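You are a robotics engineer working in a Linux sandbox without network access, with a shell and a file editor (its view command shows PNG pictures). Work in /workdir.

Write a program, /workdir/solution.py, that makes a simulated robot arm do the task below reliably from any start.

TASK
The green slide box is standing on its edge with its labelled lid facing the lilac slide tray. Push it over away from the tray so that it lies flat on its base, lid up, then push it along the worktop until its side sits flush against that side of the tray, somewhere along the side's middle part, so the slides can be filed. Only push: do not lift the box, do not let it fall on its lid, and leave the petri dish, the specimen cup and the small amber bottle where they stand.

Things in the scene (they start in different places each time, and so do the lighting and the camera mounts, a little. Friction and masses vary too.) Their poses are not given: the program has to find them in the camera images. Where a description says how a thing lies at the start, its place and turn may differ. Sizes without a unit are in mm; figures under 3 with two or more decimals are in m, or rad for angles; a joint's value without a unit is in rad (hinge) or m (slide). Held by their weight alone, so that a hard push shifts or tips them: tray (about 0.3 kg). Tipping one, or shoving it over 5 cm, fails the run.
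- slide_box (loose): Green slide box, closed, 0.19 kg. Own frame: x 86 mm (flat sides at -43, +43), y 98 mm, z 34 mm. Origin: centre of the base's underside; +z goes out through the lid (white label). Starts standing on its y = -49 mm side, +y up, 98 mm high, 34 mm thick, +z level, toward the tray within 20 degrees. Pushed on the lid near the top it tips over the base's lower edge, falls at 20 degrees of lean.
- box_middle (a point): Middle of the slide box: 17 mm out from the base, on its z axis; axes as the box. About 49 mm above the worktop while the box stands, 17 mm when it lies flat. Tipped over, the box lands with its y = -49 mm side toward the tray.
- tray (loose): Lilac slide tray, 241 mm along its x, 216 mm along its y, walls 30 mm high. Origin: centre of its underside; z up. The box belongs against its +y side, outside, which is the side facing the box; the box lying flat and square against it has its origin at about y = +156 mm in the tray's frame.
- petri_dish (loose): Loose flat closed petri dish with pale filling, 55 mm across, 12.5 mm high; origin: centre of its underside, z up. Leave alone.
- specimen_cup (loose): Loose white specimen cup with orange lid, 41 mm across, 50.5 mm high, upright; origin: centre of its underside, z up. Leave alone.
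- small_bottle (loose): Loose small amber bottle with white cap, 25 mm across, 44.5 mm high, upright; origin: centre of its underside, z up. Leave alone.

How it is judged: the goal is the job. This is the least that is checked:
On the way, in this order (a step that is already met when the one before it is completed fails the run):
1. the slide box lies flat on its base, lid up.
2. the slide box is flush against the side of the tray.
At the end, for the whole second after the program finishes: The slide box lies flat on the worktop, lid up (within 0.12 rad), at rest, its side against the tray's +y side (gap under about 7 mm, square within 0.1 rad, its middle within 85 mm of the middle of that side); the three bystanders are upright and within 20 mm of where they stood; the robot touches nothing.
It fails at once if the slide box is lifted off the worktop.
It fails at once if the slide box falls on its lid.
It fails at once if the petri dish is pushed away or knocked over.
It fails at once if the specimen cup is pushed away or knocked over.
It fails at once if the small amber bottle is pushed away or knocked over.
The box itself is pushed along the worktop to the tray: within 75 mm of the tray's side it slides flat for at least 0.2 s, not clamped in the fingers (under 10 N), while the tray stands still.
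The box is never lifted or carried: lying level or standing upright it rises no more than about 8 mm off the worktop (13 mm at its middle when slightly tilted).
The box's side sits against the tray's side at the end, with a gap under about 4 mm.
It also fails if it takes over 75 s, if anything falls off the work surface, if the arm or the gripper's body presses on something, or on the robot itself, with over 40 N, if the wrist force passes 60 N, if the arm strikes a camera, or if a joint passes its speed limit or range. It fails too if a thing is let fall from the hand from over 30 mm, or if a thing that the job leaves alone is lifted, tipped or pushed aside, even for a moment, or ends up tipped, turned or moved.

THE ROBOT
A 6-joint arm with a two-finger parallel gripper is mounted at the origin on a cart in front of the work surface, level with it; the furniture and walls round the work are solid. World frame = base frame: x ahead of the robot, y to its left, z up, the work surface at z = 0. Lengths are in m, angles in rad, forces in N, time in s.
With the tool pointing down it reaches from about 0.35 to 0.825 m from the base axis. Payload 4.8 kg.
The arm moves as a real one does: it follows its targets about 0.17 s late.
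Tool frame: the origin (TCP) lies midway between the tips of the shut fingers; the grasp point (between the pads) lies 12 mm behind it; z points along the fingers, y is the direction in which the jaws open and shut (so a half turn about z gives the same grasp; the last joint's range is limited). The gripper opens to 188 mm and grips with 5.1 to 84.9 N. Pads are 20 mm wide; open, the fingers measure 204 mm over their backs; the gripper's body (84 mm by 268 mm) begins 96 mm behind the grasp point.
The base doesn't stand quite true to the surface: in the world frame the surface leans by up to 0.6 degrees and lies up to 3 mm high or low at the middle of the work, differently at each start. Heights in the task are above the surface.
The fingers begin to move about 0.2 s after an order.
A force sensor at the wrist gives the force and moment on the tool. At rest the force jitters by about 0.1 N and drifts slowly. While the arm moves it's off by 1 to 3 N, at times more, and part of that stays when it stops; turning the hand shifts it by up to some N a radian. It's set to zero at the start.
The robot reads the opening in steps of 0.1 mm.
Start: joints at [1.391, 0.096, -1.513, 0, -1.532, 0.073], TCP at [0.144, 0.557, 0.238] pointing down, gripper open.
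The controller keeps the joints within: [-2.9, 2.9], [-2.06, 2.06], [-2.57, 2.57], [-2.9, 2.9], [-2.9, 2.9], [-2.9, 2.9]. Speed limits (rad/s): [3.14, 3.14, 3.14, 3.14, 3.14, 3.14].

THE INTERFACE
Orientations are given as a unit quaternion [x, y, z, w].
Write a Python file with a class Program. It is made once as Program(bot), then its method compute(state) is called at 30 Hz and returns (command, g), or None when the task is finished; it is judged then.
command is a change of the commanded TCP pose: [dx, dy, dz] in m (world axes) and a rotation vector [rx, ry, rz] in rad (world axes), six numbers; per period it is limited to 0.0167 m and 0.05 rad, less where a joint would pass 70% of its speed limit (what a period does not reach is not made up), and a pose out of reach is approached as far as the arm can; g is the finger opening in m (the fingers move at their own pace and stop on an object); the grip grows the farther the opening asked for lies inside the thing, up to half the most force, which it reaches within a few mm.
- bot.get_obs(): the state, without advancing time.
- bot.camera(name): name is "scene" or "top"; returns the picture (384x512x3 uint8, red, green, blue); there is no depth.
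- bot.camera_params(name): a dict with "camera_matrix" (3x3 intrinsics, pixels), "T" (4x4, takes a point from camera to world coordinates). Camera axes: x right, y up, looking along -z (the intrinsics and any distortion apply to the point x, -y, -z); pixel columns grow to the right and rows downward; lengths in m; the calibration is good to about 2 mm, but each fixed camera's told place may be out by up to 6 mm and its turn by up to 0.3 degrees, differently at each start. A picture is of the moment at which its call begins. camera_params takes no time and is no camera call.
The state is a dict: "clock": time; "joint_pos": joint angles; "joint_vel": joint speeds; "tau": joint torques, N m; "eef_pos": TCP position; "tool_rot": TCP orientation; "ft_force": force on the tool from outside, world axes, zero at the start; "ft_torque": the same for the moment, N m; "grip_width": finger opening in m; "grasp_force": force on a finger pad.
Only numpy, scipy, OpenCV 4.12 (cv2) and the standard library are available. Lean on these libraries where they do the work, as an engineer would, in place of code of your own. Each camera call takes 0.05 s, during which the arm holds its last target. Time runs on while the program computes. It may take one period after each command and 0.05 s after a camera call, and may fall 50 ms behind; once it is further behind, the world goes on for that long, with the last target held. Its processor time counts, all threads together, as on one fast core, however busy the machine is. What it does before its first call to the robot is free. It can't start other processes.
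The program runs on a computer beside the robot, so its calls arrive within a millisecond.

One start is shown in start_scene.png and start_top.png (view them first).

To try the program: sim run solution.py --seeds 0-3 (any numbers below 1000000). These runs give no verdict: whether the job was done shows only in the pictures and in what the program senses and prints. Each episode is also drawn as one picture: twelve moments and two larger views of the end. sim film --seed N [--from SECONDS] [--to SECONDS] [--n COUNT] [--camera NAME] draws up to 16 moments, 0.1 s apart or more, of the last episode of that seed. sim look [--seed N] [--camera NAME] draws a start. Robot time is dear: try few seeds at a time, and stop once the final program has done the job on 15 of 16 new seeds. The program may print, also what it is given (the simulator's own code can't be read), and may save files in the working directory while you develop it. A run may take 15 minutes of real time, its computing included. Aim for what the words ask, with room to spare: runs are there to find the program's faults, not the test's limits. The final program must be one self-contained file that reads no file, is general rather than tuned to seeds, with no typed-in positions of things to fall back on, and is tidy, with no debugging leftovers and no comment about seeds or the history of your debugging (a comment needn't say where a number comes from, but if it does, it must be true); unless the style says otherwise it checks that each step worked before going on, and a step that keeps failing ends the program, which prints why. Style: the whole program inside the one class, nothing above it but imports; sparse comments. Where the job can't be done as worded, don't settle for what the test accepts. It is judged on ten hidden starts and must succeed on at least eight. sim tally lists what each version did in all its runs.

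View /workdir/start_scene.png

View /workdir/start_top.png

```bash
cd /workdir; ls -la; sim --help; sim run --help; sim look --help; nproc; python3 -c "import matplotlib"
```

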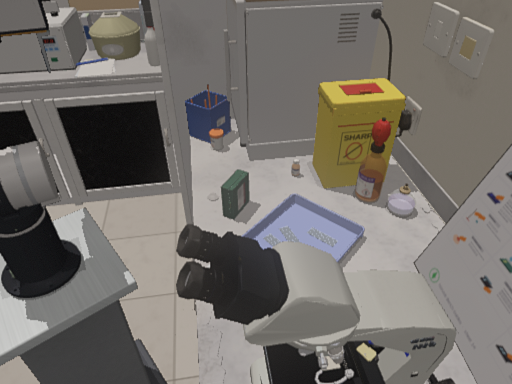

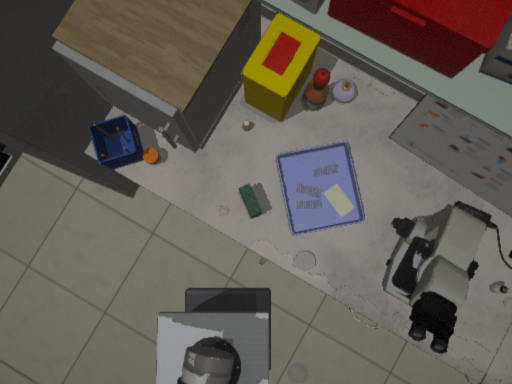

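```text
total 524
drwxr-xr-x  3 agent agent   4096 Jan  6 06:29 .
drwxr-xr-x 23 root  root    4096 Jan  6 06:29 ..
drwxr-xr-x  2 agent agent   4096 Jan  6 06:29 pics
-rw-r--r--  1 agent agent 244021 Jan  1  1970 start_scene.png
-rw-r--r--  1 agent agent 277935 Jan  1  1970 start_top.png
usage: sim [-h] {run,look,film,tally} ...

positional arguments:
  {run,look,film,tally}

options:
  -h, --help            show this help message and exit
usage: sim run [-h] [--seeds SEEDS] [--film] program

positional arguments:
  program

options:
  -h, --help     show this help message and exit
  --seeds SEEDS
  --film
usage: sim look [-h] [--seed SEED] [--camera CAMERA]

options:
  -h, --help       show this help message and exit
  --seed SEED
  --camera CAMERA
4
Traceback (most recent call last):
  File "<string>", line 1, in <module>
    import matplotlib
ModuleNotFoundError: No module named 'matplotlib'
```

```bash
cd /workdir; for s in 0 1 2 3 4 5 6 7; do sim look --seed $s --camera top; sim look --seed $s --camera scene; done; ls -la pics . ; sim tally
```

```text
picture: /workdir/pics/look_1.png
picture: /workdir/pics/look_2.png
picture: /workdir/pics/look_3.png
picture: /workdir/pics/look_4.png
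picture: /workdir/pics/look_5.png
picture: /workdir/pics/look_6.png
picture: /workdir/pics/look_7.png
picture: /workdir/pics/look_8.png
picture: /workdir/pics/look_9.png
picture: /workdir/pics/look_10.png
picture: /workdir/pics/look_11.png
picture: /workdir/pics/look_12.png
picture: /workdir/pics/look_13.png
picture: /workdir/pics/look_14.png
picture: /workdir/pics/look_15.png
picture: /workdir/pics/look_16.png
.:
total 524
drwxr-xr-x  3 agent agent   4096 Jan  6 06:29 .
drwxr-xr-x 23 root  root    4096 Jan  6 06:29 ..
drwxr-xr-x  2 agent agent   4096 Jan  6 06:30 pics
-rw-r--r--  1 agent agent 244021 Jan  1  1970 start_scene.png
-rw-r--r--  1 agent agent 277935 Jan  1  1970 start_top.png

pics:
total 4136
drwxr-xr-x 2 agent agent   4096 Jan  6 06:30 .
drwxr-xr-x 3 agent agent   4096 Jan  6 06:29 ..
-rw-r--r-- 1 agent agent 277019 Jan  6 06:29 look_1.png
-rw-r--r-- 1 agent agent 242743 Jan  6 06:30 look_10.png
-rw-r--r-- 1 agent agent 283247 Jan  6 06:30 look_11.png
-rw-r--r-- 1 agent agent 253557 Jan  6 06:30 look_12.png
-rw-r--r-- 1 agent agent 274864 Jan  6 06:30 look_13.png
-rw-r--r-- 1 agent agent 243884 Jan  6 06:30 look_14.png
-rw-r--r-- 1 agent agent 279961 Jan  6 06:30 look_15.png
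-rw-r--r-- 1 agent agent 246235 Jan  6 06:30 look_16.png
-rw-r--r-- 1 agent agent 233721 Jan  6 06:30 look_2.png
-rw-r--r-- 1 agent agent 278282 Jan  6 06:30 look_3.png
-rw-r--r-- 1 agent agent 243641 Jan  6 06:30 look_4.png
-rw-r--r-- 1 agent agent 281563 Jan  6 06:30 look_5.png
-rw-r--r-- 1 agent agent 249133 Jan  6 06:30 look_6.png
-rw-r--r-- 1 agent agent 278686 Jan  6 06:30 look_7.png
-rw-r--r-- 1 agent agent 243928 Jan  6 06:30 look_8.png
-rw-r--r-- 1 agent agent 279540 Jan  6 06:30 look_9.png
no runs yet
```

```bash
cd /workdir; python3 -c "
import cv2,numpy as np
for o,n in((1,'top'),(2,'scene')):
    im=[cv2.imread(f'pics/look_{o+2*i}.png') for i in range(8)]
    print(im[0].shape)
    cv2.imwrite(f'm_{n}.png',np.vstack([np.hstack(im[0:3]),np.hstack(im[3:6]),np.hstack(im[6:8]+[cv2.imread(f'start_{n}.png')])]))
"
```

View /workdir/m_top.png

View /workdir/m_scene.png

```text
(384, 512, 3)
(384, 512, 3)
```

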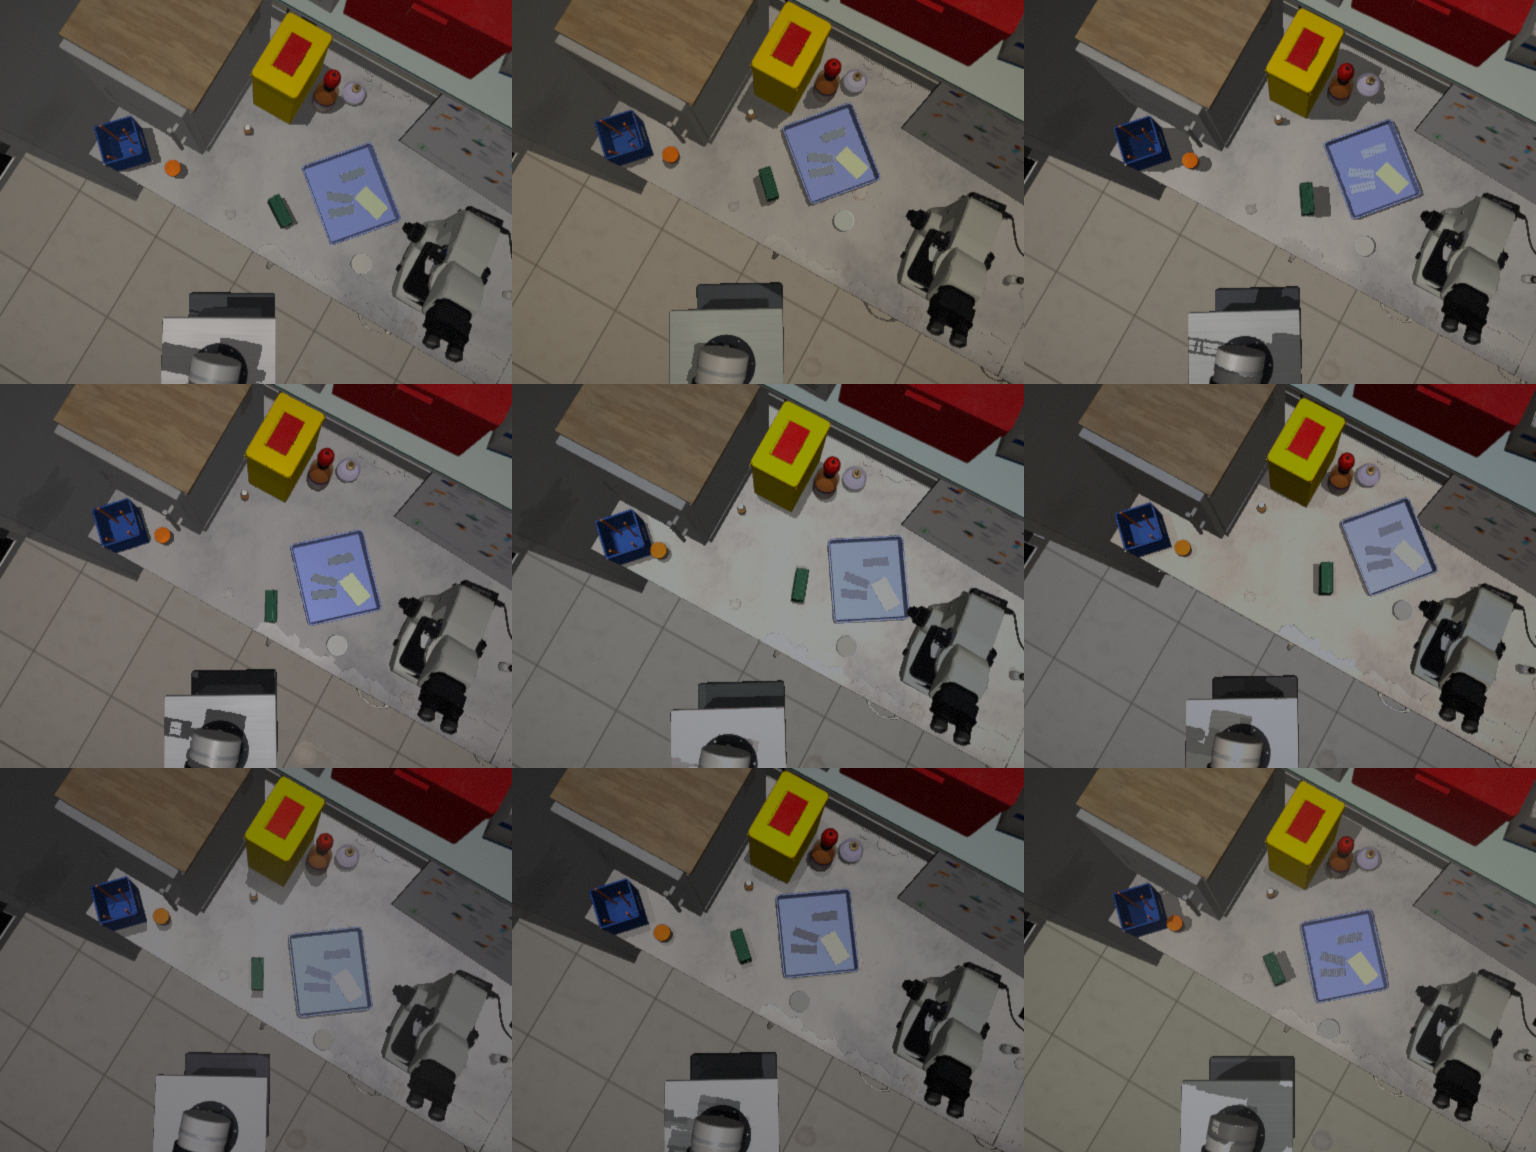

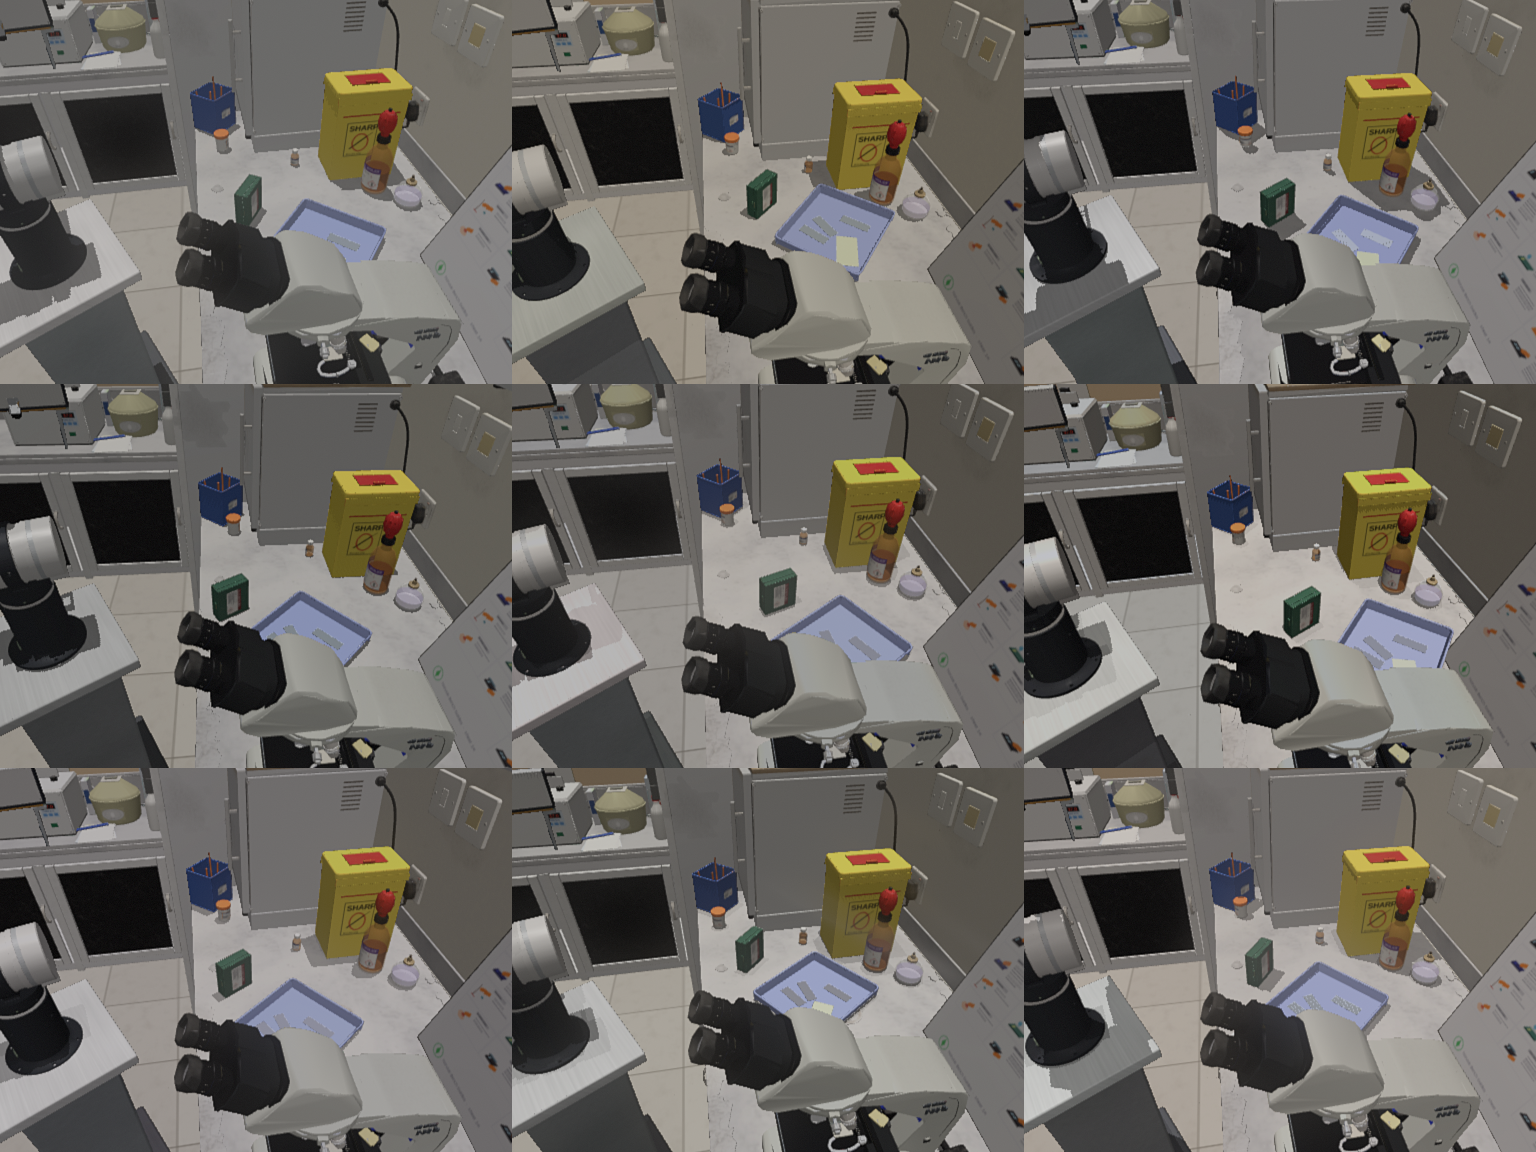

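```bash
cd /workdir; mkdir -p data; cat > probe.py <<'E'
import numpy as np, pickle, glob
class Program:
    def __init__(s,bot): s.bot=bot
    def compute(s,st):
        d={n:(s.bot.camera(n),s.bot.camera_params(n)) for n in('top','scene')}
        d['st']=st
        k=len(glob.glob('/workdir/data/s*.pkl'))
        import time
        pickle.dump(d,open('/workdir/data/s%d.pkl'%time.time_ns(),'wb'))
        if k==0: print(st,d['top'][1],d['scene'][1])
        return None
E
sim run probe.py --seeds 0-11; ls data; sim tally
```

```text
seed 0: ran (1.4 s)
  peaks (forces smoothed over 0.04 s; joint_speed as a share of its limit): {'wrist_N': 0.06, 'joint_speed': 0.0}
seed 1: ran (1.4 s)
  peaks (forces smoothed over 0.04 s; joint_speed as a share of its limit): {'wrist_N': 0.03, 'joint_speed': 0.0}
  printed:
    {'clock': 0.0, 'joint_pos': array([ 1.39316073,  0.10127496, -1.51326083,  0.00456065, -1.52821474,
            0.07342568]), 'joint_vel': array([-0.00027756,  0.00044932, -0.00117311,  0.00036862,  0.00235824,
            0.0018869 ]), 'tau': array([-1.81818288e-01, -2.25575681e+01,  2.57965573e+01, -1.22696228e+00,
            5.71792930e-02,  1.65589207e-02]), 'eef_pos': array([0.14114602, 0.55866468, 0.2353369 ]), 'tool_rot': array([ 0.79013157,  0.61293276, -0.00195497, -0.00130515]), 'ft_force': array([0., 0., 0.]), 'ft_torque': array([0.00972145, 0.00648059, 0.00366315]), 'grasp_force': 0.0, 'grip_width': 0.188136} {'camera_matrix': array([[520.43952968,   0.        , 259.57149909],
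           [  0.        , 520.43952968, 188.2622542 ],
           [  0.        ,   0.        ,   1.        ]]), 'T': array([[-0.01918415,  0.99516871, -0.0962871 ,  0.34141672],
           [-0.99980636, -0.01867252,  0.00621189, -0.11940053],
           [ 0.00438395,  0.09638763,  0.99533422,  1.49565932],
           [ 0.        ,  0.        ,  0.        ,  1.        ]])} {'camera_matrix': array([[382.46251985,   0.        , 254.44812871],
           [  0.        , 382.46251985, 185.80945185],
           [  0.        ,   0.        ,   1.        ]]), 'T': array([[ 0.78920707,  0.39102149, -0.47355506,  0.05073172],
           [-0.61406069,  0.49109535, -0.61786312, -0.73368962],
           [-0.00903708,  0.77841348,  0.62768685,  0.6827634 ],
           [ 0.        ,  0.        ,  0.        ,  1.        ]])}
seed 2: ran (1.4 s)
  peaks (forces smoothed over 0.04 s; joint_speed as a share of its limit): {'wrist_N': 2.05, 'joint_speed': 0.01}
seed 3: ran (1.4 s)
  peaks (forces smoothed over 0.04 s; joint_speed as a share of its limit): {'wrist_N': 0.1, 'joint_speed': 0.0}
seed 4: ran (1.4 s)
  peaks (forces smoothed over 0.04 s; joint_speed as a share of its limit): {'wrist_N': 0.02, 'joint_speed': 0.0}
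seed 5: ran (1.4 s)
  peaks (forces smoothed over 0.04 s; joint_speed as a share of its limit): {'wrist_N': 0.05, 'joint_speed': 0.0}
seed 6: ran (1.4 s)
  peaks (forces smoothed over 0.04 s; joint_speed as a share of its limit): {'wrist_N': 0.03, 'joint_speed': 0.0}
seed 7: ran (1.4 s)
  peaks (forces smoothed over 0.04 s; joint_speed as a share of its limit): {'wrist_N': 0.02, 'joint_speed': 0.0}
seed 8: ran (1.4 s)
  peaks (forces smoothed over 0.04 s; joint_speed as a share of its limit): {'wrist_N': 0.04, 'joint_speed': 0.0}
seed 9: ran (1.4 s)
  peaks (forces smoothed over 0.04 s; joint_speed as a share of its limit): {'wrist_N': 0.02, 'joint_speed': 0.0}
seed 10: ran (1.4 s)
  peaks (forces smoothed over 0.04 s; joint_speed as a share of its limit): {'wrist_N': 0.03, 'joint_speed': 0.0}
seed 11: ran (1.4 s)
  peaks (forces smoothed over 0.04 s; joint_speed as a share of its limit): {'wrist_N': 0.02, 'joint_speed': 0.0}
12 run
s1799217042868141198.pkl
s1799217042966681262.pkl
s1799217043154677081.pkl
s1799217043161522291.pkl
s1799217044990015022.pkl
s1799217045082904146.pkl
s1799217045422234956.pkl
s1799217045440376825.pkl
s1799217048085359447.pkl
s1799217048222914449.pkl
s1799217048392335869.pkl
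s1799217048449694035.pkl
version 1, probe.py: 12 runs, on seeds 0-11; peak wrist force 2 N, highest fall 0 mm, largest shift of a thing to be left alone 0 mm
The program as it stands hasn't run.
```

```bash
cd /workdir; cat > ortho.py <<'E'
import numpy as np,cv2,pickle,glob
def proj(p,P):
    T=p['T'];c=(P-T[:3,3])@T[:3,:3];K=p['camera_matrix']
    return np.stack([K[0,0]*c[...,0]/-c[...,2]+K[0,2],K[1,1]*c[...,1]/c[...,2]+K[1,2]],-1)
def ortho(im,p,z=0,x0=.15,x1=.95,y0=-.55,y1=.55,r=.002):
    X,Y=np.meshgrid(np.arange(x1,x0,-r),np.arange(y1,y0,-r),indexing='ij')
    uv=proj(p,np.stack([X,Y,X*0+z],-1)).astype(np.float32)
    o=cv2.remap(im,uv[...,0],uv[...,1],cv2.INTER_CUBIC)
    o=cv2.convertScaleAbs(o[...,::-1].copy(),alpha=1.3)
    for x in np.arange(.2,x1,.1):
        for y in np.arange(-.5,y1,.1): cv2.circle(o,(round((y1-y)/r),round((x1-x)/r)),2 if abs(y)<1e-6 or abs(x-.5)<1e-6 else 1,(0,0,255),-1)
    return o
if __name__=='__main__':
    D=[pickle.load(open(f,'rb')) for f in sorted(glob.glob('data/s*.pkl'))]
    o=[ortho(*d['top']) for d in D]
    cv2.imwrite('o.png',np.vstack([np.hstack(o[i:i+3]) for i in range(0,12,3)]))
    d=D[0]
    cv2.imwrite('z.png',np.vstack([np.hstack([cv2.resize(d['top'][0][110:270,200:400,::-1],None,fx=4,fy=4,interpolation=cv2.INTER_NEAREST),cv2.resize(d['scene'][0][120:280,190:390,::-1],None,fx=4,fy=4,interpolation=cv2.INTER_NEAREST)]) for d in D[:2]]))
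E
python3 ortho.py
```

View /workdir/o.png

View /workdir/z.png

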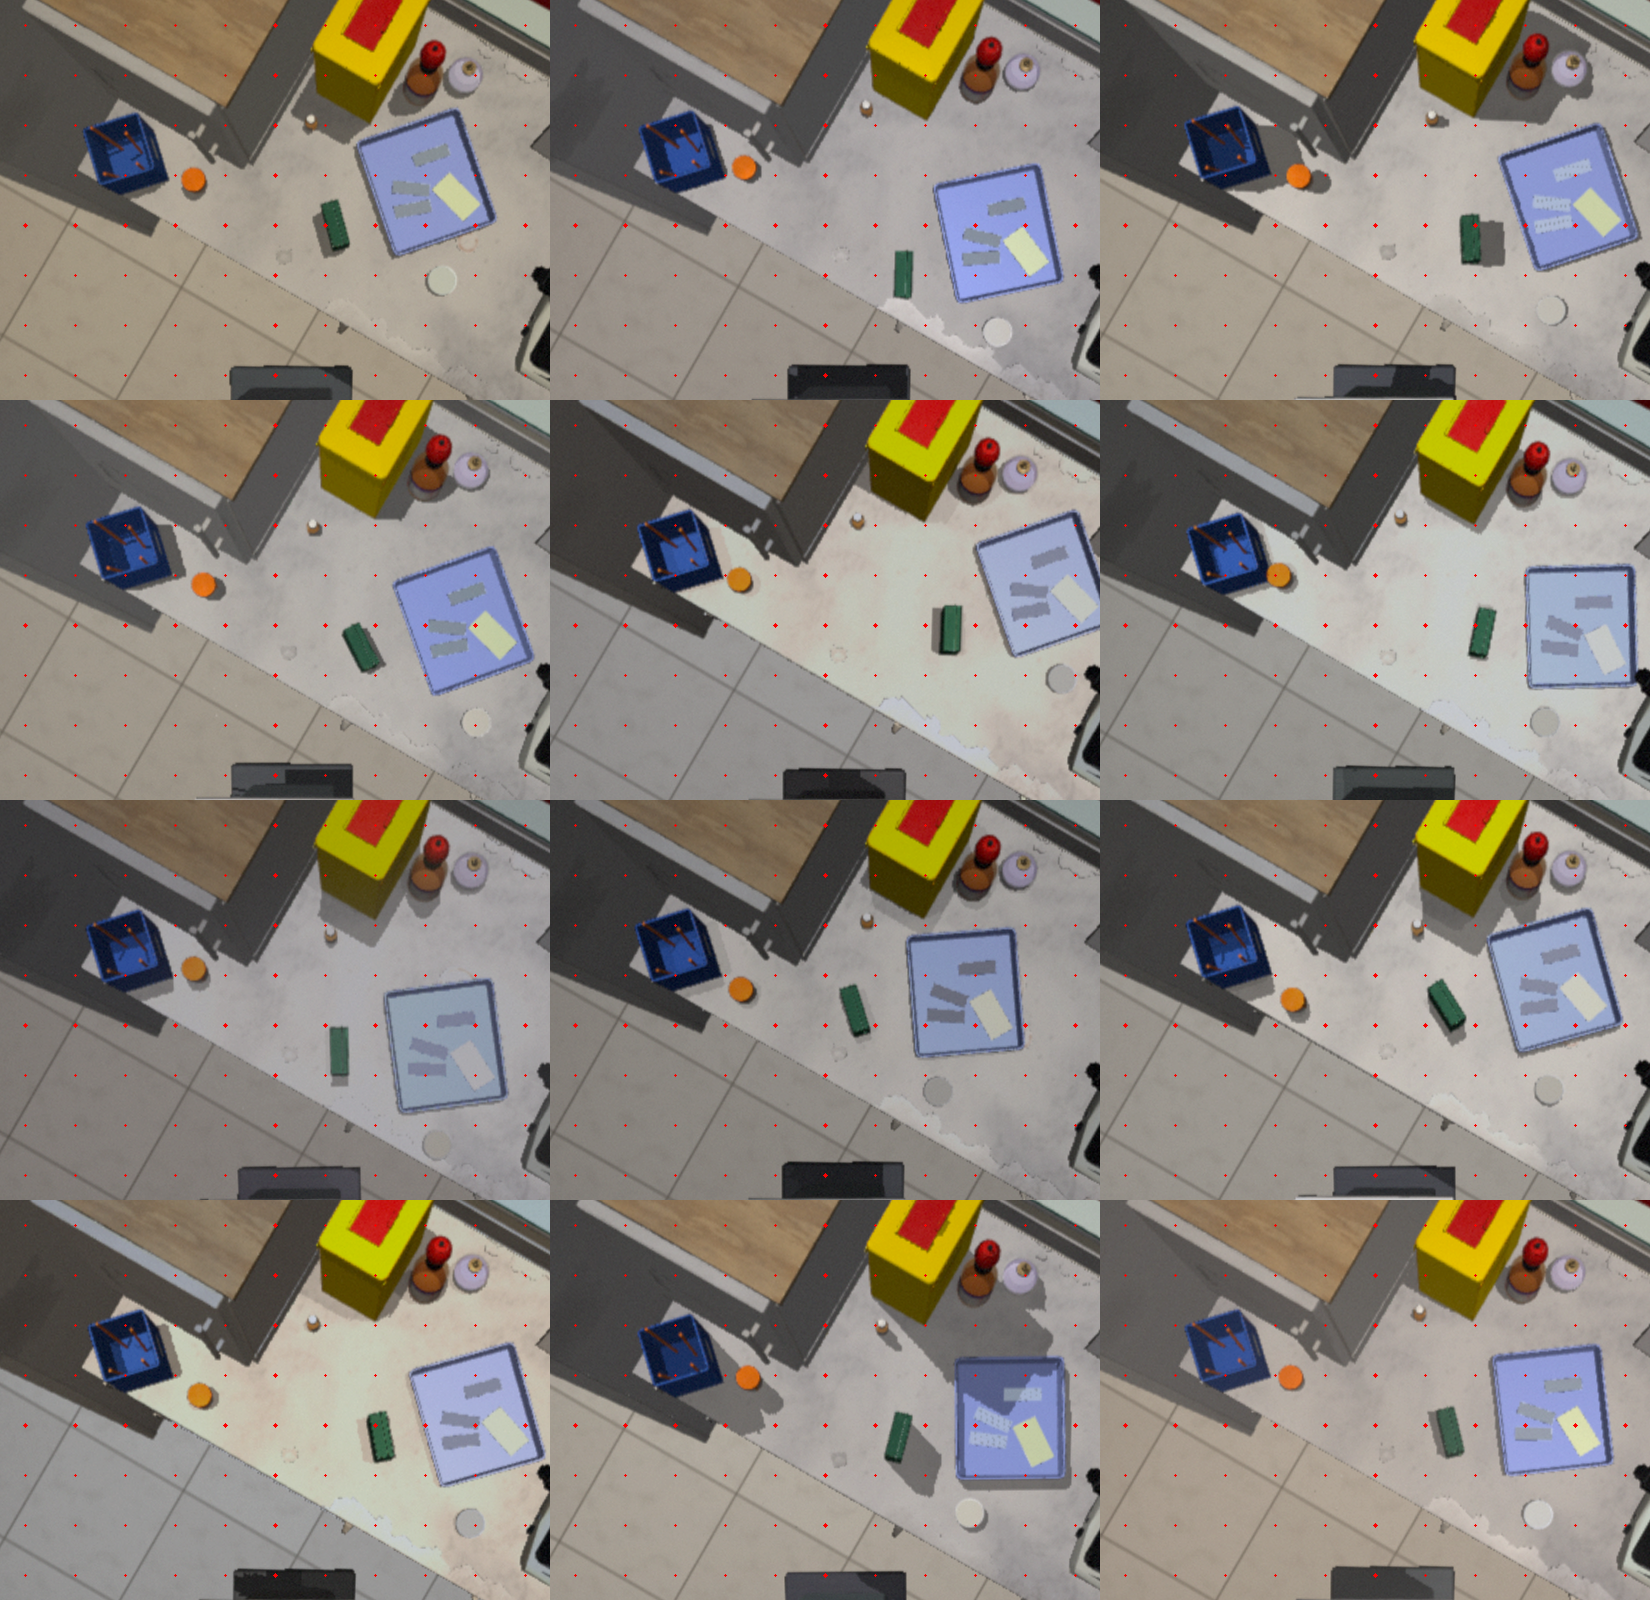

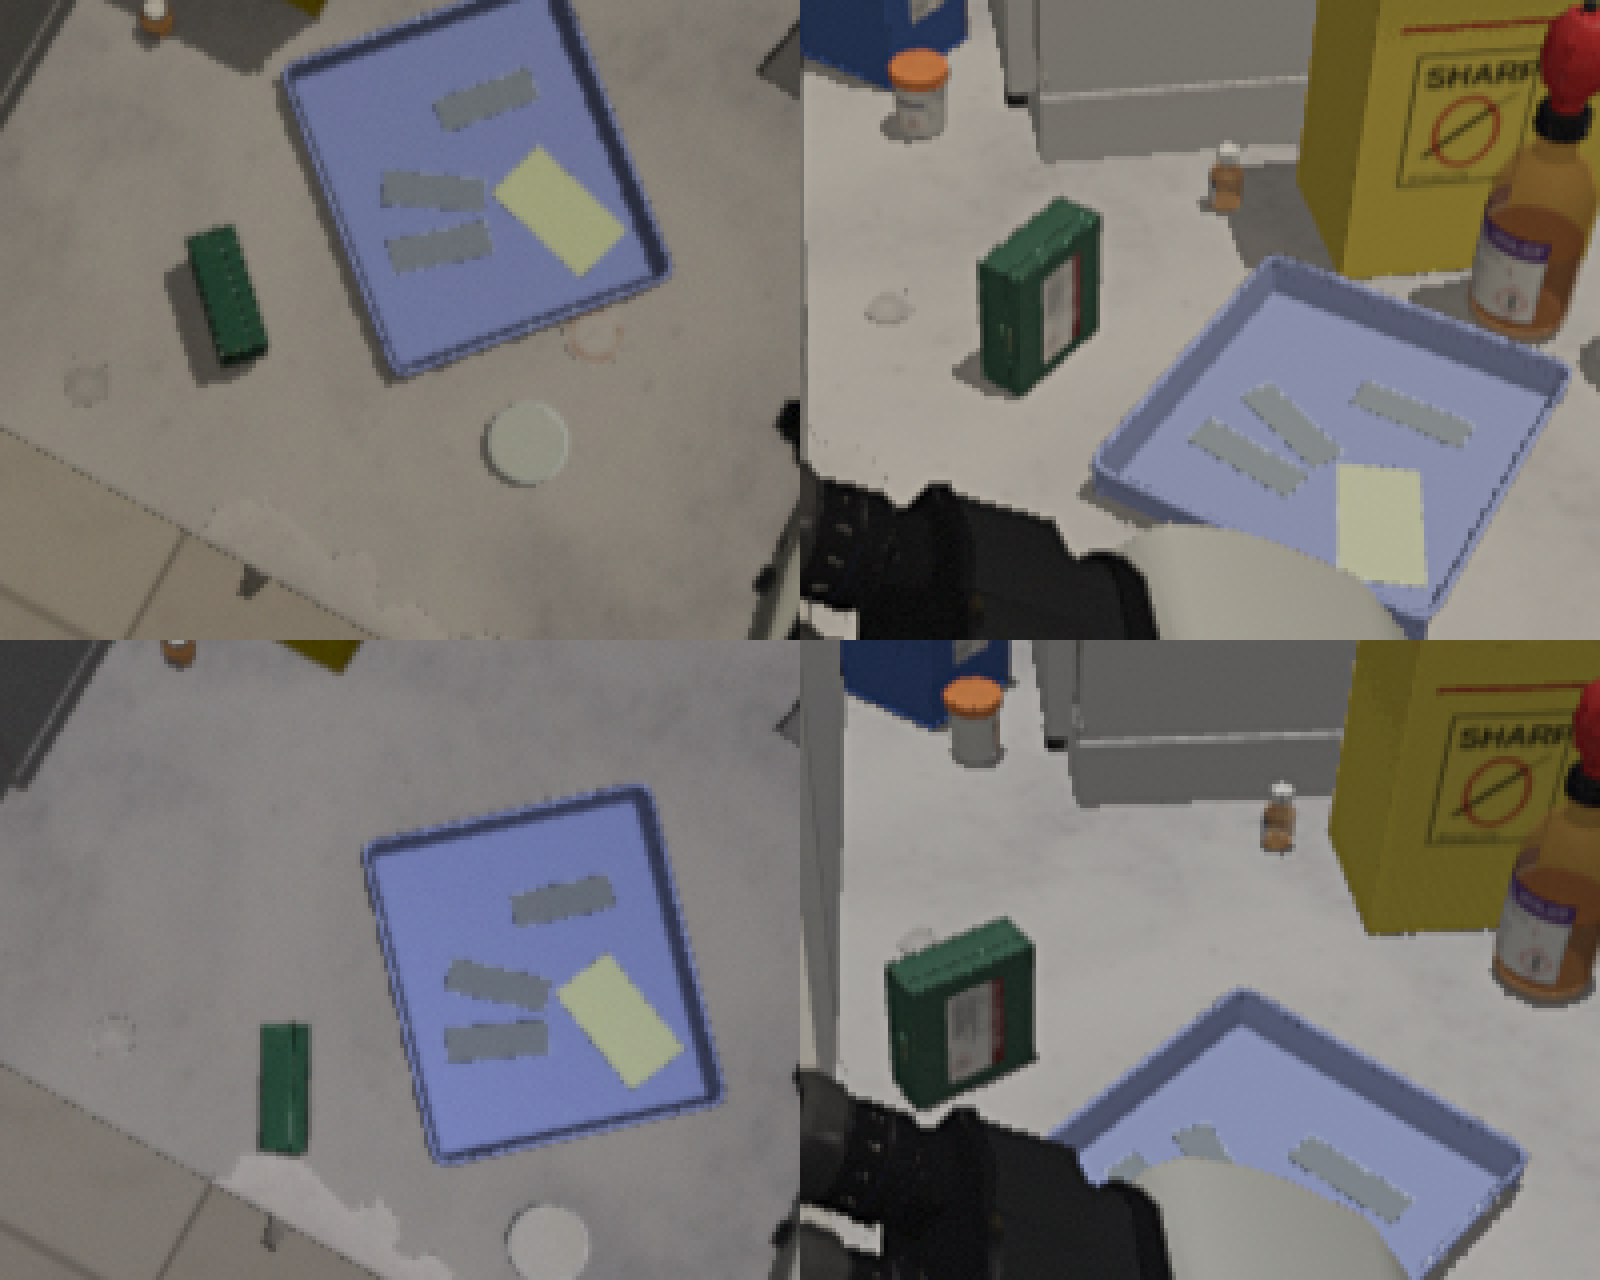

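```bash
cd /workdir; mkdir -p looks; time (for s in $(seq 100 179); do f=$(sim look --seed $s --camera top | awk '{print $2}'); mv $f looks/top_$s.png; done); ls looks | wc -l; ls pics | head -50
```

```text
80
look_1.png
look_10.png
look_11.png
look_12.png
look_13.png
look_14.png
look_15.png
look_16.png
look_2.png
look_3.png
look_4.png
look_5.png
look_6.png
look_7.png
look_8.png
look_9.png

real	2m29.883s
user	0m2.152s
sys	0m0.616s
```

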